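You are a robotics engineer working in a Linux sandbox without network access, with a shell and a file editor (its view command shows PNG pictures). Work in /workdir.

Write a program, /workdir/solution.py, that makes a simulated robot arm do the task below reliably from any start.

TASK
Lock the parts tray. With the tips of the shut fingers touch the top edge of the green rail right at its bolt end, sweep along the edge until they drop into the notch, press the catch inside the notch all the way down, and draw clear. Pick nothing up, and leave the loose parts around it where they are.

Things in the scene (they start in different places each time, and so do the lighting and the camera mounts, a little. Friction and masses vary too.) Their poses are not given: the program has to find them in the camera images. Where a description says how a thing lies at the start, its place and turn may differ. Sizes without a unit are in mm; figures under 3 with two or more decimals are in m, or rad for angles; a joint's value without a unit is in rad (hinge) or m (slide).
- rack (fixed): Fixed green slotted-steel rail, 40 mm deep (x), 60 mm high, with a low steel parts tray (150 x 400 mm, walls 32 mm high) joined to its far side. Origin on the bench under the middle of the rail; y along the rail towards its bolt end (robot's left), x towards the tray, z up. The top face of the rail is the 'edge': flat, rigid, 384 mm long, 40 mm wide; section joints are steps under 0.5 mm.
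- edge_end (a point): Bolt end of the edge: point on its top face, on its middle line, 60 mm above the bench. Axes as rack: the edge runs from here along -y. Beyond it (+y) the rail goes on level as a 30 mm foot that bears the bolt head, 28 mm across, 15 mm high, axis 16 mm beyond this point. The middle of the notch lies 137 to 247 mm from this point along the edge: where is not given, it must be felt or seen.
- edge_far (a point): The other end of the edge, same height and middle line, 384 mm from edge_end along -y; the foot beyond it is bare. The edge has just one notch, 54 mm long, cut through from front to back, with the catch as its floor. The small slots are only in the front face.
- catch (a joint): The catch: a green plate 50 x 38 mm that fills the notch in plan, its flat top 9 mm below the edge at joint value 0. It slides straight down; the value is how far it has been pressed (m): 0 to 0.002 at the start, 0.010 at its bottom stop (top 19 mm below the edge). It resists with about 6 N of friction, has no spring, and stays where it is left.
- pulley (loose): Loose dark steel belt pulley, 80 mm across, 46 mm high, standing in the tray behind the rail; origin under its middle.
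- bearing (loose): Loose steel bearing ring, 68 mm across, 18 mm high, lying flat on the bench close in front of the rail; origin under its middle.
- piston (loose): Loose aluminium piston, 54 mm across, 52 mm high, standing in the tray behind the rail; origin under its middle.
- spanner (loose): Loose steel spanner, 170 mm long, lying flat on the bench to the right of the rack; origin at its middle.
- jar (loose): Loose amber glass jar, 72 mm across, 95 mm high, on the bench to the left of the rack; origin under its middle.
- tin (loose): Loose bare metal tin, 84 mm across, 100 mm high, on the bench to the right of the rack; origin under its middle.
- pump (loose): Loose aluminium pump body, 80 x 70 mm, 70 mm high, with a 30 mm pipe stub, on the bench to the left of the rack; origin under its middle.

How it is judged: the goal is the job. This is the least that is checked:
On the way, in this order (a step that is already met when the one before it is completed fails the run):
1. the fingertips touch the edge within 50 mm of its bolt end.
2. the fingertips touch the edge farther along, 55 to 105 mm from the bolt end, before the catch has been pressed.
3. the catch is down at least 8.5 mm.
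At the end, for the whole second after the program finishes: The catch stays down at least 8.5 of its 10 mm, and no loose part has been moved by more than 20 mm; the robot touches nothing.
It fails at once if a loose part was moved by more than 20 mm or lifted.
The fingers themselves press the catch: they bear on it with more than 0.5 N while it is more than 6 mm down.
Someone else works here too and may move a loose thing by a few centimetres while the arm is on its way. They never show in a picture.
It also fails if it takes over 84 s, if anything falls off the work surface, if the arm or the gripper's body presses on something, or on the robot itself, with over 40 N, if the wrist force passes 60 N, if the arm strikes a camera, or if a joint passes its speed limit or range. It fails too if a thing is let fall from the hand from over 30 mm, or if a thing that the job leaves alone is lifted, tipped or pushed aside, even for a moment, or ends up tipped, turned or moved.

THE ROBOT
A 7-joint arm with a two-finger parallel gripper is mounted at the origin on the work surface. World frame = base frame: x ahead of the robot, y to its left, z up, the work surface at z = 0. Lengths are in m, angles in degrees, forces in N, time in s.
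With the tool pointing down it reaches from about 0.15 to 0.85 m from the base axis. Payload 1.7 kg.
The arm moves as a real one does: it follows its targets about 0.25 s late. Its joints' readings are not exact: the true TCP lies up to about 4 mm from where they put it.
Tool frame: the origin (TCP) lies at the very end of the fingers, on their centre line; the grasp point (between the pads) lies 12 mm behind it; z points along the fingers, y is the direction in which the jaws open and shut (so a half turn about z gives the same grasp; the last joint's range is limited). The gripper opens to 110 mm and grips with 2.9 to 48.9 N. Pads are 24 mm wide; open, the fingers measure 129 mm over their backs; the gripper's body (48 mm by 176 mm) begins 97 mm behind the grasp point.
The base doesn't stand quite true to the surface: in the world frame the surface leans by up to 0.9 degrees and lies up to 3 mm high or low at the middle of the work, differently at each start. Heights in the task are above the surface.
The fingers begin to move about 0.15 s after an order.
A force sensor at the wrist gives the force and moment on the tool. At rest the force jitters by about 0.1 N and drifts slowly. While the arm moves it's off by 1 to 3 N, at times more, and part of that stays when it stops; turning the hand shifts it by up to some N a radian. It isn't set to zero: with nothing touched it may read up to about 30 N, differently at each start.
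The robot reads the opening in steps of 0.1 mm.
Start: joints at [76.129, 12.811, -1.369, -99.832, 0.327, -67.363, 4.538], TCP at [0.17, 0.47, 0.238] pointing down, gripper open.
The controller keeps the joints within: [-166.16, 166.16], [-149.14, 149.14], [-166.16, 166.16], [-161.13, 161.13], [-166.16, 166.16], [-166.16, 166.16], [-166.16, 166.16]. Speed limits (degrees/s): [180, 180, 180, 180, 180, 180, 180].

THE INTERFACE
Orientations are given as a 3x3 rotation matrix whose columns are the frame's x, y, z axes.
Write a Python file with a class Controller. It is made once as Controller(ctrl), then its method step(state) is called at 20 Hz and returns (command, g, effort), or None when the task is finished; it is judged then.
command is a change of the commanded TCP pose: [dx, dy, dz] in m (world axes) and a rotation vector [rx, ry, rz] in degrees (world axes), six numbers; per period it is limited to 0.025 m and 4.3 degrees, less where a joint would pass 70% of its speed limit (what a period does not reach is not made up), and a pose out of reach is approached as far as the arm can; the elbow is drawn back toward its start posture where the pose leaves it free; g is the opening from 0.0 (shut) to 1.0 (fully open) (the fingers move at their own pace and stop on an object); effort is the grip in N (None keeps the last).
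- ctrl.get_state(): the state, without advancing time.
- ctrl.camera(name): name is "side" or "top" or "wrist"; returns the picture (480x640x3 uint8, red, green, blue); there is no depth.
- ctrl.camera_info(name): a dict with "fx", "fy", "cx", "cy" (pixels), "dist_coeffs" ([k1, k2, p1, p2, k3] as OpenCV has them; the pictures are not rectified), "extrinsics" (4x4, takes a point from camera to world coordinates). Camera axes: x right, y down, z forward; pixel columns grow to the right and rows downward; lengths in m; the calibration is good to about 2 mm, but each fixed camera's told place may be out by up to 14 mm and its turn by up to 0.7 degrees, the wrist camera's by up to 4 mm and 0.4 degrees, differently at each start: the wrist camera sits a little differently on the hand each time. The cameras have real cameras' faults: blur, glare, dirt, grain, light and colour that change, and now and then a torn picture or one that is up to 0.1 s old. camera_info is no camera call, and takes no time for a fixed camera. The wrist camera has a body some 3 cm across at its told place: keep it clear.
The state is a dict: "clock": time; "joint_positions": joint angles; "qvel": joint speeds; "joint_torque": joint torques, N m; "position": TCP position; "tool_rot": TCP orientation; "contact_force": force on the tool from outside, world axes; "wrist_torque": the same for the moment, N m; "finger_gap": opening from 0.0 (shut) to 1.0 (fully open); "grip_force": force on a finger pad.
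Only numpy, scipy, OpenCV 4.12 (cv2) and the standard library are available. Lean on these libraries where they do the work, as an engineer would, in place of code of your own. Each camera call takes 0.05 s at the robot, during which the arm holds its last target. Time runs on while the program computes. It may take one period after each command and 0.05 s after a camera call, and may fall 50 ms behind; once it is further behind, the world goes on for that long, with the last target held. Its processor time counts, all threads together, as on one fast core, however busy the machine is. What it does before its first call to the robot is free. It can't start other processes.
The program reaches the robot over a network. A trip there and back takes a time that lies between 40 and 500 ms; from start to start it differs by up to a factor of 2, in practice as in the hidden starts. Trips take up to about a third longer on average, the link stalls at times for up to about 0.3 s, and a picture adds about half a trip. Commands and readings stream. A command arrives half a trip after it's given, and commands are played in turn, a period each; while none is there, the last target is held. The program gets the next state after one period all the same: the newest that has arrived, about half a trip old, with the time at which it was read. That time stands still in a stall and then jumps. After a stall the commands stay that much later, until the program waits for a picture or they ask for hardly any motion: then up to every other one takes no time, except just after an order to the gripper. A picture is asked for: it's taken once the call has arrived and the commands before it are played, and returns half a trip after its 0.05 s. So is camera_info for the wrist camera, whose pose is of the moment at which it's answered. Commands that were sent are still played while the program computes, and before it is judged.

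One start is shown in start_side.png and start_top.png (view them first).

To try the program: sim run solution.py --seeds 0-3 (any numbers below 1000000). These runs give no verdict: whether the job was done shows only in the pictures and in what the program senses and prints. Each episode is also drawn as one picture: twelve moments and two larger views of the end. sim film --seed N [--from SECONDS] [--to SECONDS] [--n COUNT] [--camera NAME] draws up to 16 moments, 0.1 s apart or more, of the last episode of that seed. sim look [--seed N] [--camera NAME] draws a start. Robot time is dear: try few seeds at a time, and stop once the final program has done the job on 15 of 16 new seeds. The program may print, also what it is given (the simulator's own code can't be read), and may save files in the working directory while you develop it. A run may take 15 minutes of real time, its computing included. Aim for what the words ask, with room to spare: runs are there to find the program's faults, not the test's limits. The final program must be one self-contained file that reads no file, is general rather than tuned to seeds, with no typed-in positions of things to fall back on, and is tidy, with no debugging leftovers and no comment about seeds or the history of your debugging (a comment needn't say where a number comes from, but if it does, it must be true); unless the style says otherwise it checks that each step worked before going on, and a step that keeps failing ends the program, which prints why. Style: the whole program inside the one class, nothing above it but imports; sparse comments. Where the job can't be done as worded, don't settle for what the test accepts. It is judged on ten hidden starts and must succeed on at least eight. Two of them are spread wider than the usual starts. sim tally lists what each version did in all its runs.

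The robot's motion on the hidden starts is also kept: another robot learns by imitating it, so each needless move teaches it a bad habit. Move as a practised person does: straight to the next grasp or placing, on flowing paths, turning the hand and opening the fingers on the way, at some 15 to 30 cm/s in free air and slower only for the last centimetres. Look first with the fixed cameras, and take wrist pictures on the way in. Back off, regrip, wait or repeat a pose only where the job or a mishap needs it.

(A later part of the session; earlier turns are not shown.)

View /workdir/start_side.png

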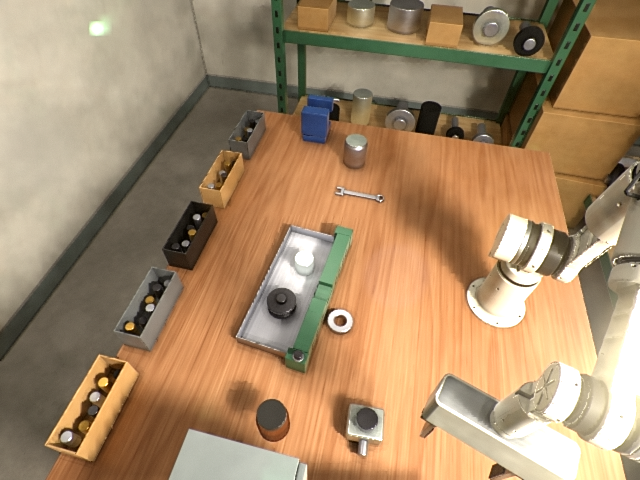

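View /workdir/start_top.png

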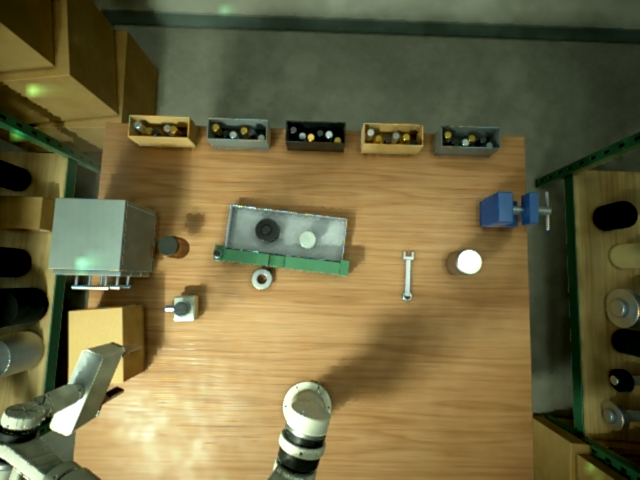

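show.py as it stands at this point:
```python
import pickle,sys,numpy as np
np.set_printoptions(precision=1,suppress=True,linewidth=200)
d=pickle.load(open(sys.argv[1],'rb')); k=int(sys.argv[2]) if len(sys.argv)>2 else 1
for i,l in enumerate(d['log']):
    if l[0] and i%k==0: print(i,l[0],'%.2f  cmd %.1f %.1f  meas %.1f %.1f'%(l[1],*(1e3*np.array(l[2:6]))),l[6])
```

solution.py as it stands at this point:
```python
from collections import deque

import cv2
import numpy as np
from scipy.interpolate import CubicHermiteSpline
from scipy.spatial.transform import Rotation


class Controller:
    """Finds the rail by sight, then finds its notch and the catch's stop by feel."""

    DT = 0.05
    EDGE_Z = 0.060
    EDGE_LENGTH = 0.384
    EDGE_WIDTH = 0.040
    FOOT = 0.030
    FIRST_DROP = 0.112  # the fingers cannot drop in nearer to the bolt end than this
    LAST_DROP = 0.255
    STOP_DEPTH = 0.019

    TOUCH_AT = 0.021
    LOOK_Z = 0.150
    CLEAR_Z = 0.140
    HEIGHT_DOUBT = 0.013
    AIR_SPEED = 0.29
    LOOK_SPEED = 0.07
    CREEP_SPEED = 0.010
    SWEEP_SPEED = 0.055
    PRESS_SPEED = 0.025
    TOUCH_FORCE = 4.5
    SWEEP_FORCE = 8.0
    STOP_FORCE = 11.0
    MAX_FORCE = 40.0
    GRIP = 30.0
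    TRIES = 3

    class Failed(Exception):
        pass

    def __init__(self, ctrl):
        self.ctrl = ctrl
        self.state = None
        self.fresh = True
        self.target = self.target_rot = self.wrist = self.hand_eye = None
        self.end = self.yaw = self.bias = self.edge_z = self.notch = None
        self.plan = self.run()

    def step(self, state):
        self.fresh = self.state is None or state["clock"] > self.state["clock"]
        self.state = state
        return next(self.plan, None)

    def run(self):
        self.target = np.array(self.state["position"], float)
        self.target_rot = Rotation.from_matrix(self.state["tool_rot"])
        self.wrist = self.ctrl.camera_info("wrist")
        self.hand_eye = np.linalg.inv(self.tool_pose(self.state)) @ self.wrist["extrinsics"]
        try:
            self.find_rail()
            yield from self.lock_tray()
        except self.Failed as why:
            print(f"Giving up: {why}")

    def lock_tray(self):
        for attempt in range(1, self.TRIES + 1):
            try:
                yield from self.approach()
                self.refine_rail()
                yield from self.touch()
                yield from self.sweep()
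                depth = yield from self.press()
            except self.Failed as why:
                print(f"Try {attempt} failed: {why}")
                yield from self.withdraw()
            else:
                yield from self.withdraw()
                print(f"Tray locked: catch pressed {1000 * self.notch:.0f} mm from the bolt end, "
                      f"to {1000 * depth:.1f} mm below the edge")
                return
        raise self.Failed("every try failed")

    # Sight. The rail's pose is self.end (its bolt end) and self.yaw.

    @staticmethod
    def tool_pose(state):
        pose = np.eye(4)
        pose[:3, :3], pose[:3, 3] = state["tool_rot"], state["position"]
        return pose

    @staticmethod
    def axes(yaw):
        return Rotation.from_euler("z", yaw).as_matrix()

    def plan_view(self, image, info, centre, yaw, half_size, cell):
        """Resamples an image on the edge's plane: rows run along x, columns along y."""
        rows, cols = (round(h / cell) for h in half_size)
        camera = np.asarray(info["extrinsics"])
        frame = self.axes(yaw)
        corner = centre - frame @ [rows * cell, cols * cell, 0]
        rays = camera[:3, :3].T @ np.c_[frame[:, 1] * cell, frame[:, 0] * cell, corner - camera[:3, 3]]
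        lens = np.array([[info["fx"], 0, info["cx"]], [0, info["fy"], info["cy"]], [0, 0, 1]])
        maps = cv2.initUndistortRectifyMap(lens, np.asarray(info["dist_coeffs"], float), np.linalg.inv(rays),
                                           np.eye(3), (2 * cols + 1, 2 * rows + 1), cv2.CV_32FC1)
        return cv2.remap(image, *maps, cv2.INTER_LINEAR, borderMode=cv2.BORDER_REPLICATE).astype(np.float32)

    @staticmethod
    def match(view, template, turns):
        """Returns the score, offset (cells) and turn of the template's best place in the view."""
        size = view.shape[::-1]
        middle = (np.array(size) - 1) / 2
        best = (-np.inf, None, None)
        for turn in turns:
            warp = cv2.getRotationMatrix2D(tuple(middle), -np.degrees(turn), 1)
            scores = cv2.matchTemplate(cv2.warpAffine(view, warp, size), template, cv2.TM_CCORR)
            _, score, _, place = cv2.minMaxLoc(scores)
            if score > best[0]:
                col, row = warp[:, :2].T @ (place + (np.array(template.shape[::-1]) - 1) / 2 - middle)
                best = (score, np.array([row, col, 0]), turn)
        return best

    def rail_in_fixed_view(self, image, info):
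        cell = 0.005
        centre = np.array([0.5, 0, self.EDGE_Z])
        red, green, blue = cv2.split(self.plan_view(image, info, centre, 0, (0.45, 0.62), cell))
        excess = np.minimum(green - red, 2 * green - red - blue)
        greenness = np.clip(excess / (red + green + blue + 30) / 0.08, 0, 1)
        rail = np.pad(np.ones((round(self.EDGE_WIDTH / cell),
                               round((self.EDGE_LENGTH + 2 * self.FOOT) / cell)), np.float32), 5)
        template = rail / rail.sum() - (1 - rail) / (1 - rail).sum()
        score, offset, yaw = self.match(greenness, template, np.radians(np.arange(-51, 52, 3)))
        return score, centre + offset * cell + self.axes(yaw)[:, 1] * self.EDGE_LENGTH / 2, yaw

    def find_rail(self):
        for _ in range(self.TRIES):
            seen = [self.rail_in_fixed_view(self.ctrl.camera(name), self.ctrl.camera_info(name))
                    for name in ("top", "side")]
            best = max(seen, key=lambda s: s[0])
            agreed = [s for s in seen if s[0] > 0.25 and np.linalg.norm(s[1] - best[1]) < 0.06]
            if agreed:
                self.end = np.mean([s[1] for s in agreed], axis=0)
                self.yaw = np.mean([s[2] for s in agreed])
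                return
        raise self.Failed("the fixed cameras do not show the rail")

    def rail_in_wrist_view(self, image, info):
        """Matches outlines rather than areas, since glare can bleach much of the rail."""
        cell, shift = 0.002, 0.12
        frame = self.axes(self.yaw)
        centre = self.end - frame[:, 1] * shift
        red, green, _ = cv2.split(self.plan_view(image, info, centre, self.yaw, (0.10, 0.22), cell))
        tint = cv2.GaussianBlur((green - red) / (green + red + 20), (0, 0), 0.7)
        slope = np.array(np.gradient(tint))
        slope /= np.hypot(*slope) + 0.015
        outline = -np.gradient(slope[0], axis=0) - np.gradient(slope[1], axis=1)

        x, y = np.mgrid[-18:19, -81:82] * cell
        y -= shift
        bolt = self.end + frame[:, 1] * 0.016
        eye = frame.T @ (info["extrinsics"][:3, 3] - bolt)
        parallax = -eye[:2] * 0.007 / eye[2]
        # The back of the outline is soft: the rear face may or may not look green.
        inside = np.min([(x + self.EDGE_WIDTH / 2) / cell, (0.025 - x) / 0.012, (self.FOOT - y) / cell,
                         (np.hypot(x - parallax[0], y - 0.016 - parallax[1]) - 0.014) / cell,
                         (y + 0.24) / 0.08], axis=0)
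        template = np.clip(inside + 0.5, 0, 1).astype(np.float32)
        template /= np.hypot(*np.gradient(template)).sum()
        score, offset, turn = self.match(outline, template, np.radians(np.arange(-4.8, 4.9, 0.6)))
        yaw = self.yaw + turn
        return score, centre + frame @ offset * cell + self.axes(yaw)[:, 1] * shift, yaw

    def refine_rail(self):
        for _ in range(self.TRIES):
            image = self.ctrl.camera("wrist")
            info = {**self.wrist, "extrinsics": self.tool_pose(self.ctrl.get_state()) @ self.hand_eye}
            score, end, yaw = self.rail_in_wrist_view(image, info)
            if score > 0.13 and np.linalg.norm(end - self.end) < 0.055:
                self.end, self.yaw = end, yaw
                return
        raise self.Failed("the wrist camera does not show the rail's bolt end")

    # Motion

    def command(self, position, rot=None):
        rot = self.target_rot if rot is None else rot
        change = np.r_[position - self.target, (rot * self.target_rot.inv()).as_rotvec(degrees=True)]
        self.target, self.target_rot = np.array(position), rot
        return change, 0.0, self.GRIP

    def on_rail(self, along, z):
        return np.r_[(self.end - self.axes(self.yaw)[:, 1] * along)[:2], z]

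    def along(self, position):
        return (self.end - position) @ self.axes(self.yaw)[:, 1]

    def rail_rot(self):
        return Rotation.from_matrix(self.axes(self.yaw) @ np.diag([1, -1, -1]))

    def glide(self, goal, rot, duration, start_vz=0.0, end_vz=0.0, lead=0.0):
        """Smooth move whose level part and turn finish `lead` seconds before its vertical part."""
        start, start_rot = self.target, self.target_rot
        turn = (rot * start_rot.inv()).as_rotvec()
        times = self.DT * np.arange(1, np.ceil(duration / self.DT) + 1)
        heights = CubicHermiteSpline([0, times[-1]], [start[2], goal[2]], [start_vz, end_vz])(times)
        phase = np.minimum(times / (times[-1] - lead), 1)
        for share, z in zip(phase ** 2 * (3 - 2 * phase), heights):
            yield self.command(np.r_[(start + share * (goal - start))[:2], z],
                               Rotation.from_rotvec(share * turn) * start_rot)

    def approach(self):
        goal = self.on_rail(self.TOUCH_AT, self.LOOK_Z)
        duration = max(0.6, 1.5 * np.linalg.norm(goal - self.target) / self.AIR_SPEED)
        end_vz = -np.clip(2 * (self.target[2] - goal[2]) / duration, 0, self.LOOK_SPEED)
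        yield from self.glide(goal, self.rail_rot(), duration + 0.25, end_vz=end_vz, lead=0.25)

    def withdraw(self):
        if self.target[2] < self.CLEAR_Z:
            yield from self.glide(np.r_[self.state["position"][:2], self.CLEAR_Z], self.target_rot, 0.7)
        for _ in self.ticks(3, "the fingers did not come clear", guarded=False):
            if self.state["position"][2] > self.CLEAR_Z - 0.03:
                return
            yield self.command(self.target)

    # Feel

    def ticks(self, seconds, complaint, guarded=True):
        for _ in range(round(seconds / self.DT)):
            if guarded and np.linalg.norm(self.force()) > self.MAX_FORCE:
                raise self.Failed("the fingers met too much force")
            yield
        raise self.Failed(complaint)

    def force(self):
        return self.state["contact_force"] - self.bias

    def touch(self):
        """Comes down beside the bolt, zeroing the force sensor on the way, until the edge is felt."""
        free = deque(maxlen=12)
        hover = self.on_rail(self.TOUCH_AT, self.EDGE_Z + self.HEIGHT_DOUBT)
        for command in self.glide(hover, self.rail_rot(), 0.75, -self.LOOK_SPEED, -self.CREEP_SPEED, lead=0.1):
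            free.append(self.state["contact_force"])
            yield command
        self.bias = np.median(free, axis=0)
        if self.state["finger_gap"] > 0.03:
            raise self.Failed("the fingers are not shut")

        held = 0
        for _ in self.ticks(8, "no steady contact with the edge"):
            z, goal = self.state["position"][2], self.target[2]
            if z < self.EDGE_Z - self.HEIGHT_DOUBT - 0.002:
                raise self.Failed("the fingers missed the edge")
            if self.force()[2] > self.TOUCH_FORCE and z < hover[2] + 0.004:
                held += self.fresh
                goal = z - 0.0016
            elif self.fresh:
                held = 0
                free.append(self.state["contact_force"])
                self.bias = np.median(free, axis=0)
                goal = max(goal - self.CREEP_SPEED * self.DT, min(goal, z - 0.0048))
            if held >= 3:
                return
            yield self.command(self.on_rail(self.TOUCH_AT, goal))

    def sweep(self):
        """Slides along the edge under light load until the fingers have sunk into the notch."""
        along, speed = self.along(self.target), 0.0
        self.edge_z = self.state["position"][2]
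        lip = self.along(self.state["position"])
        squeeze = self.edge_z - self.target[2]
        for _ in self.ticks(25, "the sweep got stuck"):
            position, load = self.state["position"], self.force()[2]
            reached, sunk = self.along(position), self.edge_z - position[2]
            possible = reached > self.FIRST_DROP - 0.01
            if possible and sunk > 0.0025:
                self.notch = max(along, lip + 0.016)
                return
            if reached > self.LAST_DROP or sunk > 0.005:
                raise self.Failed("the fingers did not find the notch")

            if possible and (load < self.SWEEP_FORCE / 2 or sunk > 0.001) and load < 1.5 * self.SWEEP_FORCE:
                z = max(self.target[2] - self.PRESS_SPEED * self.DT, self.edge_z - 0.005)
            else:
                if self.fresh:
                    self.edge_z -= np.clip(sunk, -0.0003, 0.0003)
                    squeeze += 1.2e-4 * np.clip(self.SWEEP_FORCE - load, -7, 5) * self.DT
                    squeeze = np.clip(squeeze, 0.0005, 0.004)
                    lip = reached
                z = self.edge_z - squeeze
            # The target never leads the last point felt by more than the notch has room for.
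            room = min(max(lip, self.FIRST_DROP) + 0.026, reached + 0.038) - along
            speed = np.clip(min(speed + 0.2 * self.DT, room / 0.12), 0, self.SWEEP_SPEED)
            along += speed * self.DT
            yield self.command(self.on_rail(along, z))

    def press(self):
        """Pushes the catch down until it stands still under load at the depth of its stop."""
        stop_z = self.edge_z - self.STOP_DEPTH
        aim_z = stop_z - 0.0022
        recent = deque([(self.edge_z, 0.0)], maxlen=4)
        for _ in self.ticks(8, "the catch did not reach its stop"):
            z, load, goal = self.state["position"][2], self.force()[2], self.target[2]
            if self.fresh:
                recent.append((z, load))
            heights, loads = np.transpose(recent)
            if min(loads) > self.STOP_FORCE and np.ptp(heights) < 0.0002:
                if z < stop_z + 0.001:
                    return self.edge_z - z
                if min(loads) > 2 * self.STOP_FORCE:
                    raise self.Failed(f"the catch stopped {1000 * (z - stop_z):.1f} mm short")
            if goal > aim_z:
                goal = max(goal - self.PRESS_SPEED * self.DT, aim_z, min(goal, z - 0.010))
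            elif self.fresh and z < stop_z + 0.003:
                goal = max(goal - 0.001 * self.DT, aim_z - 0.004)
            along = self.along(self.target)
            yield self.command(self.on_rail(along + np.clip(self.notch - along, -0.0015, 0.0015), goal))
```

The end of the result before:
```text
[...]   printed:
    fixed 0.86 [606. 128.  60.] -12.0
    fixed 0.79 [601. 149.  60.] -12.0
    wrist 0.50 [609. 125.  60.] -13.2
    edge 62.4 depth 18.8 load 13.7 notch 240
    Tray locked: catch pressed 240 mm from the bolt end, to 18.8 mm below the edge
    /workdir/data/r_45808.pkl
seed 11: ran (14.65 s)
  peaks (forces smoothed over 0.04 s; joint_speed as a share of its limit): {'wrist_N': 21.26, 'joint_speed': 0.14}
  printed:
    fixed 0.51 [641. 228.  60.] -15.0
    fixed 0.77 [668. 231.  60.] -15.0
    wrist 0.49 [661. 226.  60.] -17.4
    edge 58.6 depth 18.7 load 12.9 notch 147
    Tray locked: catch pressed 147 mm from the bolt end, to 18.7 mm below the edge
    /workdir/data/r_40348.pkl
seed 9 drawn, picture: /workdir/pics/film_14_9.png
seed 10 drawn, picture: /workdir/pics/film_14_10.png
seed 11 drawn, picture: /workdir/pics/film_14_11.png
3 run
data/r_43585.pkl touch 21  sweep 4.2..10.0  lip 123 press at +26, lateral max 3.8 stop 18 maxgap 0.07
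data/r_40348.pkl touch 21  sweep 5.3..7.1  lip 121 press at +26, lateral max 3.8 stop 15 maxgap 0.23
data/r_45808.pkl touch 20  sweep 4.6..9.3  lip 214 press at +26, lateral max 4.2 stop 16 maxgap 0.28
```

```bash
cd /workdir; python3 - <<'E'
s=open('solution.py').read()
def rep(a,b):
    global s
    assert s.count(a)==1,a
    s=s.replace(a,b)
rep("centre = np.array([0.5, 0, self.EDGE_Z])","centre = np.array([0.5, 0, self.EDGE_Z / 2])")
rep("centre + offset * cell + self.axes(yaw)[:, 1] * self.EDGE_LENGTH / 2, yaw","centre + offset * cell + self.axes(yaw) @ [0, self.EDGE_LENGTH / 2, self.EDGE_Z / 2], yaw")
rep("on the edge's plane:","on a level plane:")
a=s.index("    def find_rail"); b=s.index("    def rail_in_wrist_view")
s=s[:a]+'''    def find_rail(self):
        for needed in (0.45, 0.35, 0.25):
            for name in ("top", "side"):
                score, end, yaw = self.rail_in_fixed_view(self.ctrl.camera(name), self.ctrl.camera_info(name))
                if score > needed:
                    self.end, self.yaw = end, yaw
                    return
        raise self.Failed("the fixed cameras do not show the rail")

'''+s[b:]
open('solution.py','w').write(s)
E
cat > t3.py <<'E'
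import pickle,glob,numpy as np
from solution import Controller
c=Controller(None)
for f in glob.glob('data/r_*'):
    d=pickle.load(open(f,'rb')); w=[v for v in d['views'] if v[0]=='wrist'][-1][4]
    print(f,[('%.2f'%r[0],((r[1]-w[1])*1e3).round(),'%.1f'%np.degrees(r[2]-w[2])) for r in (c.rail_in_fixed_view(v[1],v[2]) for v in d['views'][:2])])
E
python3 t3.py; sim film --seed 9 --from 4.5 --to 12.5 --n 12 --camera wrist
```

```text
data/r_41926.pkl [('0.81', array([-1.,  5.,  0.]), '-0.6'), ('0.74', array([ 3., -6.,  0.]), '-0.6')]
data/r_43585.pkl [('0.78', array([15.,  5.,  0.]), '0.0'), ('0.80', array([ 2., 23.,  0.]), '0.0')]
data/r_41614.pkl [('0.84', array([  6., -14.,   0.]), '-0.0'), ('0.85', array([  8., -44.,   0.]), '-0.0')]
data/r_39163.pkl [('0.81', array([ 8., -1.,  0.]), '1.2'), ('0.71', array([  6., -11.,   0.]), '1.2')]
data/r_45528.pkl [('0.84', array([-8., -1.,  0.]), '2.4'), ('0.71', array([  1., -16.,   0.]), '2.4')]
data/r_41815.pkl [('0.75', array([-8., 17.,  0.]), '0.0'), ('0.77', array([  8., -25.,   0.]), '0.0')]
data/r_40348.pkl [('0.52', array([-13.,   6.,   0.]), '2.4'), ('0.77', array([ 17., -18.,   0.]), '2.4')]
data/r_43161.pkl [('0.69', array([18.,  2.,  0.]), '-1.5'), ('0.77', array([ 4., -9.,  0.]), '-1.5')]
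data/r_41803.pkl [('0.80', array([15.,  2.,  0.]), '0.0'), ('0.82', array([20.,  0.,  0.]), '0.0')]
data/r_41793.pkl [('0.87', array([-3.,  8.,  0.]), '0.0'), ('0.83', array([ -3., -13.,   0.]), '0.0')]
data/r_45808.pkl [('0.85', array([2., 2., 0.]), '1.2'), ('0.78', array([-4., -2.,  0.]), '1.2')]
data/r_44468.pkl [('0.83', array([ 7., -4.,  0.]), '0.0'), ('0.83', array([  3., -41.,   0.]), '0.0')]
picture: /workdir/pics/part_0_9.png
```

View /workdir/pics/part_0_9.png

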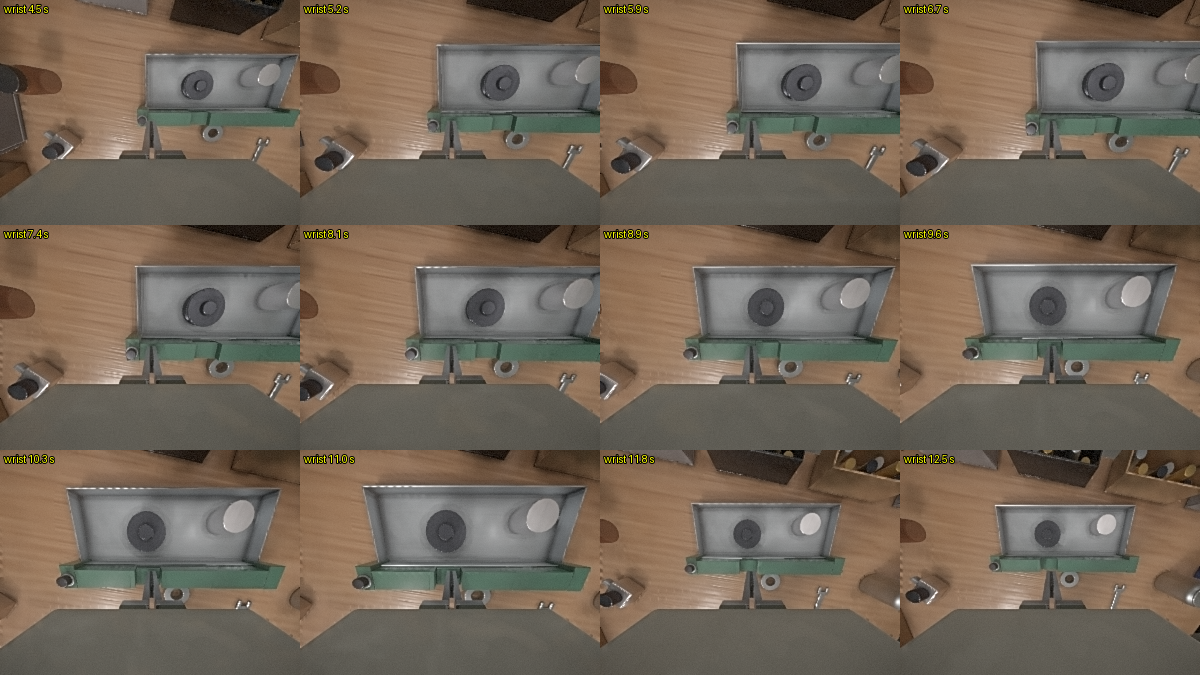

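```bash
cd /workdir; sed -i 's/for needed in (0.45, 0.35, 0.25):/for _ in range(self.TRIES):/; s/if score > needed:/if score > 0.3:/' solution.py; sim run solution.py --seeds 100-107 | grep -v -e printed -e drawn
```

```text
seed 100: ran (13.15 s)
  peaks (forces smoothed over 0.04 s; joint_speed as a share of its limit): {'wrist_N': 18.93, 'joint_speed': 0.15}
    Tray locked: catch pressed 185 mm from the bolt end, to 18.6 mm below the edge
seed 101: ran (14.25 s)
  peaks (forces smoothed over 0.04 s; joint_speed as a share of its limit): {'wrist_N': 34.97, 'joint_speed': 0.16}
    Tray locked: catch pressed 138 mm from the bolt end, to 18.9 mm below the edge
seed 102: ran (14.44 s, 0.05 s of it while the program computed)
  peaks (forces smoothed over 0.04 s; joint_speed as a share of its limit): {'wrist_N': 28.16, 'joint_speed': 0.14}
    Tray locked: catch pressed 198 mm from the bolt end, to 19.1 mm below the edge
seed 103: ran (21.51 s)
  peaks (forces smoothed over 0.04 s; joint_speed as a share of its limit): {'wrist_N': 42.16, 'joint_speed': 0.16}
    Try 1 failed: the fingers met too much force
    Tray locked: catch pressed 238 mm from the bolt end, to 18.8 mm below the edge
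seed 104: ran (12.9 s)
  peaks (forces smoothed over 0.04 s; joint_speed as a share of its limit): {'wrist_N': 21.47, 'joint_speed': 0.15}
    Tray locked: catch pressed 168 mm from the bolt end, to 19.0 mm below the edge
seed 105: ran (13.56 s)
  peaks (forces smoothed over 0.04 s; joint_speed as a share of its limit): {'wrist_N': 25.54, 'joint_speed': 0.15}
    Tray locked: catch pressed 227 mm from the bolt end, to 18.7 mm below the edge
seed 106: ran (14.88 s)
  peaks (forces smoothed over 0.04 s; joint_speed as a share of its limit): {'wrist_N': 18.7, 'joint_speed': 0.15}
    Tray locked: catch pressed 237 mm from the bolt end, to 19.0 mm below the edge
seed 107: ran (14.26 s)
  peaks (forces smoothed over 0.04 s; joint_speed as a share of its limit): {'wrist_N': 24.01, 'joint_speed': 0.16}
    Tray locked: catch pressed 240 mm from the bolt end, to 18.7 mm below the edge
8 run
```

```bash
cd /workdir; cat solution.py devtail.py > dev.py; for s in 103 101; do sim run dev.py --seeds $s | tee o.txt; f=$(grep -o '/workdir/data/r_.*pkl' o.txt); python3 show.py $f | awk 'NR>28 && NR<150'; done
```

```text
seed 103: ran (21.63 s, 0.11 s of it while the program computed)
  peaks (forces smoothed over 0.04 s; joint_speed as a share of its limit): {'wrist_N': 42.34, 'joint_speed': 0.16}
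  printed:
    fixed 0.84 [450.  78.  60.] 12.0
    wrist 0.53 [447.  53.  60.] 12.0
    Try 1 failed: the fingers met too much force
    wrist 0.54 [446.  55.  60.] 11.4
    edge 58.3 depth 18.8 load 15.8 notch 238
    Tray locked: catch pressed 238 mm from the bolt end, to 18.8 mm below the edge
    /workdir/data/r_41789.pkl
seed 103 drawn, picture: /workdir/pics/film_23_103.png
1 run
86 touch 4.92  cmd 21.0 69.0  meas 20.5 73.0 [-0.5 -0.3  0.3]
87 touch 4.97  cmd 21.0 68.5  meas 20.6 72.5 [-0.  -0.2 -0. ]
88 touch 5.03  cmd 21.0 68.0  meas 20.6 72.1 [-0.6  0.   0. ]
89 touch 5.07  cmd 21.0 67.5  meas 20.6 71.8 [-0.1 -0.4  0.1]
90 touch 5.12  cmd 21.0 67.0  meas 20.7 71.3 [-0.2 -0.4 -0. ]
91 touch 5.17  cmd 21.0 66.5  meas 20.7 70.9 [ 0.1  0.2 -0. ]
92 touch 5.22  cmd 21.0 66.0  meas 20.7 70.5 [ 0.1  0.4 -0.3]
93 touch 5.28  cmd 21.0 65.5  meas 20.7 70.0 [ 0.3 -0.   0.1]
94 touch 5.32  cmd 21.0 65.0  meas 20.7 69.7 [0.1 0.2 0.3]
95 touch 5.38  cmd 21.0 64.5  meas 20.7 69.2 [-0.2  0.3  0.2]
96 touch 5.42  cmd 21.0 64.0  meas 20.7 68.8 [-0.1  0.3  0.3]
97 touch 5.47  cmd 21.0 63.6  meas 20.7 68.4 [0.1 0.1 0.1]
98 touch 5.53  cmd 21.0 63.2  meas 20.7 68.0 [0. 0. 0.]
99 touch 5.56  cmd 21.0 62.9  meas 20.7 67.7 [ 0.1 -0.4  0. ]
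100 touch 5.61  cmd 21.0 62.5  meas 20.7 67.3 [-0.   0.3  0. ]
101 touch 5.61  cmd 21.0 62.5  meas 20.7 67.3 [-0.   0.3  0. ]
102 touch 5.61  cmd 21.0 62.5  meas 20.7 67.3 [-0.   0.3  0. ]
103 touch 5.61  cmd 21.0 62.5  meas 20.7 67.3 [-0.   0.3  0. ]
104 touch 5.61  cmd 21.0 62.5  meas 20.7 67.3 [-0.   0.3  0. ]
105 touch 5.87  cmd 21.0 62.0  meas 20.7 64.7 [-0.   0.6  0.4]
106 touch 5.92  cmd 21.0 61.5  meas 20.7 64.3 [-0.3  0.3  0.2]
107 touch 5.97  cmd 21.0 61.0  meas 20.7 64.0 [-0.1  0.1  0.4]
108 touch 6.03  cmd 21.0 60.5  meas 20.8 63.8 [-0.1 -0.3  0.3]
109 touch 6.05  cmd 21.0 60.0  meas 20.8 63.7 [-0.2 -0.1  0.2]
110 touch 6.11  cmd 21.0 59.5  meas 20.8 63.5 [ 0.1 -0.3  0. ]
111 touch 6.17  cmd 21.0 59.0  meas 20.8 63.2 [ 0.  -0.1  0. ]
112 touch 6.21  cmd 21.0 58.5  meas 20.7 63.1 [-0.2 -0.1  0.3]
113 touch 6.27  cmd 21.0 58.0  meas 20.7 62.8 [-0.3 -0.   0. ]
114 touch 6.32  cmd 21.0 57.8  meas 20.7 62.6 [ 0.1 -0.   0. ]
115 touch 6.38  cmd 21.0 57.5  meas 20.7 62.3 [ 0.1  0.1 -0.7]
116 touch 6.41  cmd 21.0 57.3  meas 20.7 62.1 [-0.2  0.2 -0.4]
117 touch 6.47  cmd 21.0 56.9  meas 20.7 61.7 [ 0.3  0.3 -0. ]
118 touch 6.52  cmd 21.0 56.7  meas 20.7 61.5 [ 0.3  0.3 -0. ]
119 touch 6.58  cmd 21.0 56.3  meas 20.7 61.1 [ 0.  -0.2 -0.1]
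120 touch 6.62  cmd 21.0 56.0  meas 20.7 60.8 [-0.1 -0.3 -0.4]
121 touch 6.67  cmd 21.0 55.5  meas 20.7 60.2 [-0.1 -0.1 -0.1]
122 touch 6.72  cmd 21.0 55.0  meas 20.7 59.8 [-0.1 -0.5 -0. ]
123 touch 6.78  cmd 21.0 54.5  meas 20.7 59.2 [-0.3 -0.2  0.3]
124 touch 6.83  cmd 21.0 54.0  meas 20.7 58.8 [-0.4 -0.1 -0.2]
125 touch 6.88  cmd 21.0 53.7  meas 20.7 58.5 [0.  0.4 0. ]
126 touch 6.92  cmd 21.0 56.8  meas 20.8 58.4 [-3.1  0.8 10.8]
127 touch 6.97  cmd 21.0 56.7  meas 20.8 58.3 [-5.1  1.2 17. ]
128 sweep 7.03  cmd 21.5 56.8  meas 20.8 58.3 [-6.5  1.5 21.8]
129 sweep 7.08  cmd 22.5 56.8  meas 20.8 58.3 [-7.7  1.5 25.6]
130 sweep 7.12  cmd 24.0 56.8  meas 20.8 58.3 [-8.5  2.  29. ]
131 sweep 7.17  cmd 26.0 56.9  meas 20.8 58.3 [-9.4  1.9 32.9]
132 sweep 7.22  cmd 28.5 56.9  meas 20.8 58.3 [-10.2   2.3  36.6]
133 sweep 7.28  cmd 31.3 56.9  meas 20.8 58.3 [-10.8   2.2  37.3]
134 sweep 7.32  cmd 34.0 57.0  meas 20.8 58.3 [-8.9  1.8 31.6]
135 sweep 7.37  cmd 36.8 57.1  meas 20.8 58.3 [-7.7  1.7 27.3]
136 sweep 7.42  cmd 39.5 57.1  meas 20.8 58.3 [-7.1  2.2 23.8]
137 sweep 7.47  cmd 42.2 57.2  meas 20.8 58.3 [-7.2  2.8 23. ]
138 sweep 7.53  cmd 45.0 57.2  meas 20.8 58.3 [-8.5  4.8 23.9]
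139 sweep 7.58  cmd 47.8 57.3  meas 20.8 58.3 [-9.   7.9 24.1]
140 sweep 7.62  cmd 50.5 57.3  meas 20.9 58.3 [-9.3 11.1 26.3]
141 sweep 7.67  cmd 53.3 57.3  meas 20.9 58.3 [-9.7 15.2 28.6]
142 sweep 7.72  cmd 55.6 57.4  meas 21.0 58.3 [-11.1  19.6  28.7]
143 up 7.78  cmd 55.1 58.6  meas 21.0 58.3 [-12.6  24.9  31.7]
144 up 7.83  cmd 53.7 62.0  meas 21.5 58.3 [-13.8  27.   31. ]
145 up 7.87  cmd 51.5 67.1  meas 23.8 58.4 [-5.8 15.2 16.5]
146 up 7.92  cmd 48.8 73.8  meas 29.5 58.4 [-3.4  9.9 13.6]
147 up 7.97  cmd 45.5 81.5  meas 33.7 58.4 [-1.7  9.2 11.1]
148 up 8.03  cmd 42.0 89.9  meas 36.9 58.4 [-2.8 10.1 12. ]
149 up 8.07  cmd 38.3 98.7  meas 40.3 58.4 [-2.7  8.8 10.1]
150 up 8.12  cmd 34.7 107.5  meas 43.0 58.4 [-1.8  7.6  8.5]
151 up 8.18  cmd 31.1 115.9  meas 46.9 58.5 [-0.3  1.3  2.3]
152 up 8.22  cmd 27.9 123.6  meas 49.6 58.6 [-0.2 -0.9 -0.1]
153 up 8.27  cmd 25.1 130.2  meas 50.6 59.2 [-0.2 -0.7 -0.7]
154 up 8.32  cmd 23.0 135.4  meas 50.8 61.9 [-0.6 -0.3 -1. ]
155 up 8.37  cmd 21.6 138.8  meas 50.3 65.4 [-0.9 -1.4  0.1]
156 up 8.43  cmd 21.0 140.0  meas 48.6 72.0 [ 0.5 -1.3  0.1]
157 up 8.47  cmd 21.0 140.0  meas 46.3 78.8 [ 0.5 -0.2  0.4]
158 up 8.52  cmd 21.0 140.0  meas 44.0 85.1 [-0.1  1.1  0.5]
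159 up 8.56  cmd 21.0 140.0  meas 41.6 91.6 [-0.2  1.5 -0.1]
160 up 8.62  cmd 21.0 140.0  meas 37.8 102.2 [-0.1  0.6 -0.7]
161 up 8.68  cmd 21.0 140.0  meas 34.8 109.9 [ 0.4  0.3 -1.1]
162 up 8.72  cmd 21.0 140.1  meas 31.9 117.2 [-0.2 -0.3  0.3]
163 up 8.77  cmd 21.0 140.4  meas 29.6 122.7 [-0.   0.7  0. ]
164 up 8.81  cmd 21.0 140.8  meas 27.6 127.4 [ 0.   0.9 -0.8]
165 up 8.88  cmd 21.0 141.4  meas 25.0 132.9 [-0.2  0.3  0.2]
166 up 8.93  cmd 21.0 142.1  meas 23.7 135.5 [-0.1  0.4 -0.2]
167 up 8.97  cmd 21.0 142.9  meas 22.8 137.1 [-0.5  0.7  0.5]
168 up 9.01  cmd 21.0 143.7  meas 22.4 137.8 [ 0.1 -0.   0.8]
169 up 9.07  cmd 21.0 144.6  meas 21.8 138.7 [0.4 0.3 0.3]
170 up 9.12  cmd 21.0 145.4  meas 21.5 139.1 [-0.   0.4 -0.1]
171 up 9.17  cmd 21.0 146.3  meas 21.3 139.4 [-0.   0.4 -0.5]
172 up 9.22  cmd 21.0 147.1  meas 20.9 139.9 [ 0.4  0.2 -0.2]
173 up 9.28  cmd 21.0 147.9  meas 20.6 140.3 [ 0.3  0.3 -0.1]
174 up 9.32  cmd 21.0 148.6  meas 20.4 140.9 [-0.1  0.3 -0.4]
175 up 9.37  cmd 21.0 149.2  meas 20.3 141.4 [ 0.1  0.6 -0.6]
176 up 9.43  cmd 21.0 149.6  meas 20.4 142.2 [-0.3  0.5 -1. ]
177 up 9.47  cmd 21.0 149.9  meas 20.4 142.8 [ 0.   0.2 -0.6]
178 up 9.53  cmd 21.0 150.0  meas 20.5 143.7 [ 0.  -0.1 -1.3]
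179 touch 9.57  cmd 23.0 146.0  meas 22.5 144.4 [-0.6  0.3 -0.8]
180 touch 10.03  cmd 22.9 141.1  meas 22.7 150.1 [-0.3  0.3 -0.4]
181 touch 10.07  cmd 22.7 135.5  meas 22.8 150.2 [ 0.1  0.1 -0.2]
182 touch 10.12  cmd 22.6 129.4  meas 22.8 150.3 [-0.1  0.3 -0.2]
183 touch 10.17  cmd 22.3 122.8  meas 22.8 150.3 [-0.3 -0.1 -0.2]
184 touch 10.22  cmd 22.1 116.1  meas 22.8 150.1 [-0.2  0.1  0.6]
185 touch 10.28  cmd 21.9 109.2  meas 22.9 148.6 [ 0.1 -0.5  0.6]
186 touch 10.32  cmd 21.7 102.6  meas 22.9 145.6 [ 0.2 -0.1  0.6]
187 touch 10.38  cmd 21.5 96.1  meas 22.9 141.4 [0.2 1.3 0.3]
188 touch 10.43  cmd 21.3 90.2  meas 22.8 136.3 [-0.4 -0.5 -1.1]
189 touch 10.46  cmd 21.1 84.8  meas 22.6 132.5 [-0.7 -0.6 -0.6]
190 touch 10.52  cmd 21.0 80.3  meas 22.3 125.5 [-0.5  0.4 -0.7]
191 touch 10.57  cmd 21.0 76.7  meas 22.0 118.2 [ 0.4  1.2 -0.3]
192 touch 10.62  cmd 21.0 74.2  meas 21.8 111.8 [-0.6  0.2 -0.4]
193 touch 10.67  cmd 21.0 73.0  meas 21.6 106.6 [-0.9  0.3 -0.3]
194 touch 10.72  cmd 21.0 73.0  meas 21.4 99.5 [-0.   0.1 -0.8]
195 touch 10.78  cmd 21.0 73.0  meas 21.2 93.8 [-0.5  0.5  0. ]
196 touch 10.82  cmd 21.0 73.0  meas 21.1 89.6 [-0.4 -0.2 -0.6]
197 touch 10.87  cmd 21.0 73.0  meas 21.0 85.1 [ 0.3 -0.3  0.2]
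198 touch 10.92  cmd 21.0 73.0  meas 20.9 81.5 [ 0.1 -0.5 -0.1]
199 touch 10.97  cmd 21.0 73.0  meas 20.8 78.5 [ 0.4 -0.2  0.5]
200 touch 11.02  cmd 21.0 72.5  meas 20.8 77.1 [ 0.4 -0.1  0.1]
201 touch 11.07  cmd 21.0 72.0  meas 20.8 75.8 [ 0.2 -0.  -0.2]
202 touch 11.12  cmd 21.0 71.5  meas 20.8 75.3 [ 0.2 -0.1  0. ]
203 touch 11.18  cmd 21.0 71.0  meas 20.8 74.8 [ 0.  -0.   0.6]
204 touch 11.22  cmd 21.0 70.5  meas 20.8 74.5 [-0.   0.1  0. ]
205 touch 11.27  cmd 21.0 70.0  meas 20.7 74.2 [ 0.1 -0.1  0.4]
206 touch 11.32  cmd 21.0 69.5  meas 20.7 73.8 [0.  0.3 0.5]
seed 101: ran (14.25 s)
  peaks (forces smoothed over 0.04 s; joint_speed as a share of its limit): {'wrist_N': 34.97, 'joint_speed': 0.16}
  printed:
    fixed 0.81 [469.  65.  60.] 3.0
    wrist 0.51 [468.  67.  60.] 2.4
    edge 58.6 depth 18.9 load 18.3 notch 138
    Tray locked: catch pressed 138 mm from the bolt end, to 18.9 mm below the edge
    /workdir/data/r_40158.pkl
seed 101 drawn, picture: /workdir/pics/film_24_101.png
1 run
88 touch 4.84  cmd 21.0 70.0  meas 20.7 73.7 [-0.1 -0.2  0.3]
89 touch 4.89  cmd 21.0 69.5  meas 20.7 73.3 [0.1 0.  0. ]
90 touch 4.93  cmd 21.0 69.0  meas 20.7 73.1 [-0.   0.1 -0.1]
91 touch 4.98  cmd 21.0 68.5  meas 20.7 73.0 [-0.2  0.2 -0.1]
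92 touch 5.04  cmd 21.0 68.0  meas 20.7 72.7 [-0.  -0.1 -0.3]
93 touch 5.08  cmd 21.0 67.7  meas 20.7 72.5 [-0.1 -0.1 -0.2]
94 touch 5.13  cmd 21.0 67.4  meas 20.7 72.2 [-0.  -0.1  0. ]
95 touch 5.18  cmd 21.0 67.0  meas 20.7 71.8 [ 0.  -0.1  0.1]
96 touch 5.24  cmd 21.0 66.5  meas 20.7 71.3 [ 0.1 -0.3 -0.1]
97 touch 5.28  cmd 21.0 66.2  meas 20.7 71.0 [ 0.4 -0.1  0.2]
98 touch 5.34  cmd 21.0 65.7  meas 20.7 70.5 [ 0.2 -0.2  0.5]
99 touch 5.39  cmd 21.0 65.2  meas 20.7 70.0 [ 0.1 -0.5  0.3]
100 touch 5.44  cmd 21.0 64.8  meas 20.7 69.6 [-0.1 -0.1 -0.1]
101 touch 5.48  cmd 21.0 64.5  meas 20.7 69.3 [ 0.1 -0.3 -0.2]
102 touch 5.53  cmd 21.0 64.1  meas 20.7 68.9 [-0.  -0.4 -0.4]
103 touch 5.59  cmd 21.0 63.6  meas 20.7 68.4 [-0.  -0.2 -0. ]
104 touch 5.63  cmd 21.0 63.3  meas 20.7 68.1 [ 0.2  0.3 -0.1]
105 touch 5.69  cmd 21.0 62.9  meas 20.7 67.7 [-0.   0.5 -0.1]
106 touch 5.74  cmd 21.0 62.5  meas 20.7 67.3 [0.1 0.3 0. ]
107 touch 5.79  cmd 21.0 62.2  meas 20.7 67.0 [-0.3  0.1  0. ]
108 touch 5.83  cmd 21.0 61.9  meas 20.7 66.7 [ 0.   0.3 -0.2]
109 touch 5.88  cmd 21.0 61.5  meas 20.7 66.3 [-0.  -0.   0.2]
110 touch 5.94  cmd 21.0 61.1  meas 20.7 65.9 [-0.6 -0.   0.6]
111 touch 5.98  cmd 21.0 60.8  meas 20.7 65.6 [-0.4 -0.1  0. ]
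112 touch 6.04  cmd 21.0 60.3  meas 20.7 65.1 [-0.6  0.4  0.3]
113 touch 6.08  cmd 21.0 59.9  meas 20.7 64.7 [-0.5  0.3  0.3]
114 touch 6.14  cmd 21.0 59.4  meas 20.7 64.1 [-0.3  0.   0.6]
115 touch 6.19  cmd 21.0 58.9  meas 20.7 63.7 [-0.2  0.  -0.2]
116 touch 6.23  cmd 21.0 58.5  meas 20.7 63.3 [ 0.1 -0.  -0.2]
117 touch 6.29  cmd 21.0 58.0  meas 20.7 62.8 [ 0.2 -0.1 -0.1]
118 touch 6.34  cmd 21.0 57.7  meas 20.7 62.5 [0.5 0.  0. ]
119 touch 6.38  cmd 21.0 57.3  meas 20.7 62.1 [ 0.2 -0.1  0. ]
120 touch 6.43  cmd 21.0 56.9  meas 20.7 61.7 [ 0.4 -0.5 -0.2]
121 touch 6.49  cmd 21.0 56.5  meas 20.7 61.3 [ 0.2 -0.4 -0.3]
122 touch 6.53  cmd 21.0 56.2  meas 20.7 61.0 [ 0.  -0.3 -0. ]
123 touch 6.59  cmd 21.0 55.7  meas 20.7 60.4 [ 0.2 -0.2  0. ]
124 touch 6.64  cmd 21.0 55.2  meas 20.7 59.9 [-0.1 -0.2  0.2]
125 touch 6.69  cmd 21.0 54.7  meas 20.7 59.5 [0.2 0.4 0.4]
126 touch 6.73  cmd 21.0 54.3  meas 20.7 59.1 [0.  0.1 0.5]
127 touch 6.78  cmd 21.0 53.9  meas 20.7 58.7 [ 0.4  0.2 -0. ]
128 touch 6.83  cmd 21.0 53.5  meas 20.7 58.3 [0.2 0.3 0.1]
129 touch 6.89  cmd 21.0 56.4  meas 20.7 58.0 [-1.8  0.9  7.7]
130 touch 6.94  cmd 21.0 56.4  meas 20.7 58.0 [-4.8  0.9 15. ]
131 sweep 6.97  cmd 21.5 56.4  meas 20.7 57.9 [-6.1  1.2 19.7]
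132 sweep 7.03  cmd 22.5 56.4  meas 20.7 57.9 [-8.   1.7 26.1]
133 sweep 7.09  cmd 24.0 56.4  meas 20.7 57.9 [-8.9  1.9 29.6]
134 sweep 7.14  cmd 26.0 56.5  meas 20.7 57.9 [-9.9  2.  32.8]
135 sweep 7.19  cmd 28.5 56.5  meas 20.7 57.9 [-10.5   1.7  34.7]
136 sweep 7.23  cmd 31.3 56.6  meas 20.7 57.9 [-9.3  1.7 30.1]
137 sweep 7.29  cmd 34.0 56.6  meas 20.7 57.9 [-7.8  1.7 25.4]
138 sweep 7.34  cmd 36.8 56.7  meas 20.7 57.9 [-7.   1.7 22.6]
139 sweep 7.38  cmd 39.5 56.7  meas 20.7 57.9 [-6.8  2.1 21.2]
140 sweep 7.42  cmd 42.3 56.8  meas 20.8 57.9 [-6.6  3.3 20.7]
141 sweep 7.47  cmd 45.0 56.8  meas 20.8 57.9 [-7.2  5.7 20.4]
142 sweep 7.54  cmd 47.8 56.9  meas 20.8 57.9 [-8.4 10.5 21.3]
143 sweep 7.58  cmd 50.5 56.9  meas 20.9 57.9 [-9.2 13.  22.3]
144 sweep 7.64  cmd 53.3 57.0  meas 21.1 58.0 [-8.9 15.8 21.2]
145 sweep 7.68  cmd 56.0 57.1  meas 22.4 58.0 [-5.4 13.7 17.5]
146 sweep 7.74  cmd 58.8 57.1  meas 25.5 58.0 [-3.1 11.1 13.6]
147 sweep 7.79  cmd 61.5 57.2  meas 28.8 58.1 [-1.9  9.  12.6]
148 sweep 7.84  cmd 64.3 57.2  meas 31.9 58.1 [-1.1  9.8 12.6]
149 sweep 7.88  cmd 67.0 57.3  meas 33.9 58.1 [-1.2  9.3 12.2]
150 sweep 7.93  cmd 69.8 57.3  meas 37.2 58.1 [-1.7  8.8 11.8]
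151 sweep 7.98  cmd 72.5 57.4  meas 40.1 58.1 [-1.   9.4 11.3]
152 sweep 8.04  cmd 75.3 57.4  meas 43.4 58.2 [-1.2  9.3 11. ]
153 sweep 8.09  cmd 78.0 57.4  meas 46.2 58.2 [-0.9  8.9 10.6]
154 sweep 8.14  cmd 80.8 57.5  meas 49.0 58.2 [-0.9  8.3 11.7]
155 sweep 8.19  cmd 83.5 57.5  meas 51.9 58.2 [-0.4  7.5 10.9]
156 sweep 8.24  cmd 86.3 57.5  meas 54.7 58.2 [-0.1  8.5 10.3]
157 sweep 8.29  cmd 89.0 57.6  meas 57.4 58.3 [-0.8  8.  11.1]
158 sweep 8.32  cmd 91.8 57.6  meas 59.2 58.3 [-0.   8.5 11.2]
159 sweep 8.39  cmd 94.5 57.6  meas 62.8 58.3 [ 1.   9.3 11.3]
160 sweep 8.44  cmd 97.3 57.7  meas 65.4 58.3 [ 0.1 10.  12.2]
161 sweep 8.49  cmd 100.0 57.7  meas 67.9 58.3 [-0.   9.7 12.5]
162 sweep 8.53  cmd 102.8 57.8  meas 70.0 58.3 [-0.4 10.7 13.6]
163 sweep 8.59  cmd 105.5 57.8  meas 73.1 58.4 [-0.7 10.4 13.1]
164 sweep 8.63  cmd 108.3 57.9  meas 75.6 58.4 [-0.4  8.8 11. ]
165 sweep 8.68  cmd 111.0 57.9  meas 78.8 58.4 [0.2 7.6 9.4]
166 sweep 8.74  cmd 113.8 57.9  meas 82.7 58.4 [-0.1  6.   8.2]
167 sweep 8.78  cmd 116.5 58.0  meas 84.8 58.5 [-0.6  5.5  7.1]
168 sweep 8.83  cmd 119.3 58.0  meas 88.7 58.5 [-0.2  4.8  5.9]
169 sweep 8.84  cmd 122.0 58.0  meas 89.2 58.5 [0.3 4.7 6.4]
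170 sweep 8.84  cmd 124.2 58.0  meas 89.2 58.5 [0.3 4.7 6.4]
171 sweep 8.84  cmd 125.4 58.0  meas 89.2 58.5 [0.3 4.7 6.4]
172 sweep 8.84  cmd 126.2 58.0  meas 89.2 58.5 [0.3 4.7 6.4]
173 sweep 8.84  cmd 126.6 58.0  meas 89.2 58.5 [0.3 4.7 6.4]
174 sweep 9.14  cmd 127.5 58.0  meas 106.2 58.5 [-0.2  5.2  6.1]
175 sweep 9.19  cmd 128.9 58.0  meas 108.7 58.5 [-0.   3.6  5.5]
176 sweep 9.24  cmd 130.9 58.0  meas 110.6 58.5 [-0.3  3.9  4.8]
177 sweep 9.29  cmd 133.3 58.0  meas 112.3 58.6 [-0.5  3.6  4.1]
178 sweep 9.33  cmd 135.4 56.7  meas 113.9 58.5 [0.4 3.2 3.4]
179 sweep 9.37  cmd 136.6 55.5  meas 115.5 58.5 [-0.1  2.5  1.4]
180 sweep 9.44  cmd 137.3 54.2  meas 118.8 58.4 [-0.9  3.3  3.9]
181 sweep 9.48  cmd 137.7 53.6  meas 120.4 58.4 [-0.6  2.7  3.3]
182 sweep 9.53  cmd 137.9 53.6  meas 122.3 58.4 [-0.6  2.2  3.2]
183 sweep 9.57  cmd 138.1 53.6  meas 123.7 58.4 [-0.   1.4  2.6]
184 sweep 9.63  cmd 138.2 53.6  meas 125.6 58.2 [-0.4 -0.4  0.4]
185 sweep 9.69  cmd 138.2 53.6  meas 127.3 58.1 [0.1 0.2 0.3]
186 sweep 9.73  cmd 138.2 53.6  meas 128.5 58.0 [0.2 0.5 0.1]
187 sweep 9.79  cmd 138.3 53.6  meas 130.3 58.0 [-0.2 -0.2  1.3]
188 sweep 9.84  cmd 138.3 53.6  meas 131.9 57.7 [-0.6 -0.2  1.4]
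189 sweep 9.89  cmd 138.3 53.6  meas 133.4 57.1 [-0.4  0.2  0.6]
190 sweep 9.94  cmd 138.3 53.6  meas 134.6 56.3 [ 0.2 -0.5  0.4]
191 press 9.99  cmd 138.3 52.3  meas 135.6 55.7 [ 0.3 -0.3 -0.2]
192 press 10.04  cmd 138.3 51.1  meas 136.3 55.1 [-0.1 -0.2 -0.3]
193 press 10.08  cmd 138.3 49.8  meas 136.8 54.8 [-0.  -0.3  0.1]
194 press 10.12  cmd 138.3 48.6  meas 137.1 54.6 [-0.2 -0.1 -0.2]
195 press 10.18  cmd 138.3 47.3  meas 137.4 54.5 [-0.1 -0.3  0.2]
196 press 10.23  cmd 138.3 46.1  meas 137.6 54.5 [ 0.2  0.1 -0.2]
197 press 10.29  cmd 138.3 44.8  meas 137.7 54.4 [0.1 0.4 0.2]
198 press 10.34  cmd 138.3 44.4  meas 137.8 54.4 [0.  0.2 0.1]
199 press 10.38  cmd 138.3 44.4  meas 137.8 54.4 [0.2 0.1 0.1]
200 press 10.44  cmd 138.3 44.3  meas 137.9 54.3 [ 0.1 -0.2  0.4]
201 press 10.49  cmd 138.3 44.0  meas 137.9 54.0 [-0.1  0.1  0.4]
202 press 10.54  cmd 138.3 43.3  meas 138.0 53.3 [0.  0.2 0.2]
203 press 10.59  cmd 138.3 42.3  meas 138.0 52.3 [ 0.3  0.3 -0.4]
204 press 10.62  cmd 138.3 41.8  meas 138.0 51.8 [-0.1  0.3 -0.8]
205 press 10.68  cmd 138.3 40.5  meas 138.0 50.3 [-0.2  0.  -0.8]
206 press 10.74  cmd 138.3 39.3  meas 138.0 48.9 [ 0.  -0.6 -0.2]
207 press 10.79  cmd 138.3 38.0  meas 138.0 47.9 [-0.9  0.2  5.6]
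208 press 10.82  cmd 138.3 37.5  meas 138.0 47.5 [-1.1  0.6  5.4]
```

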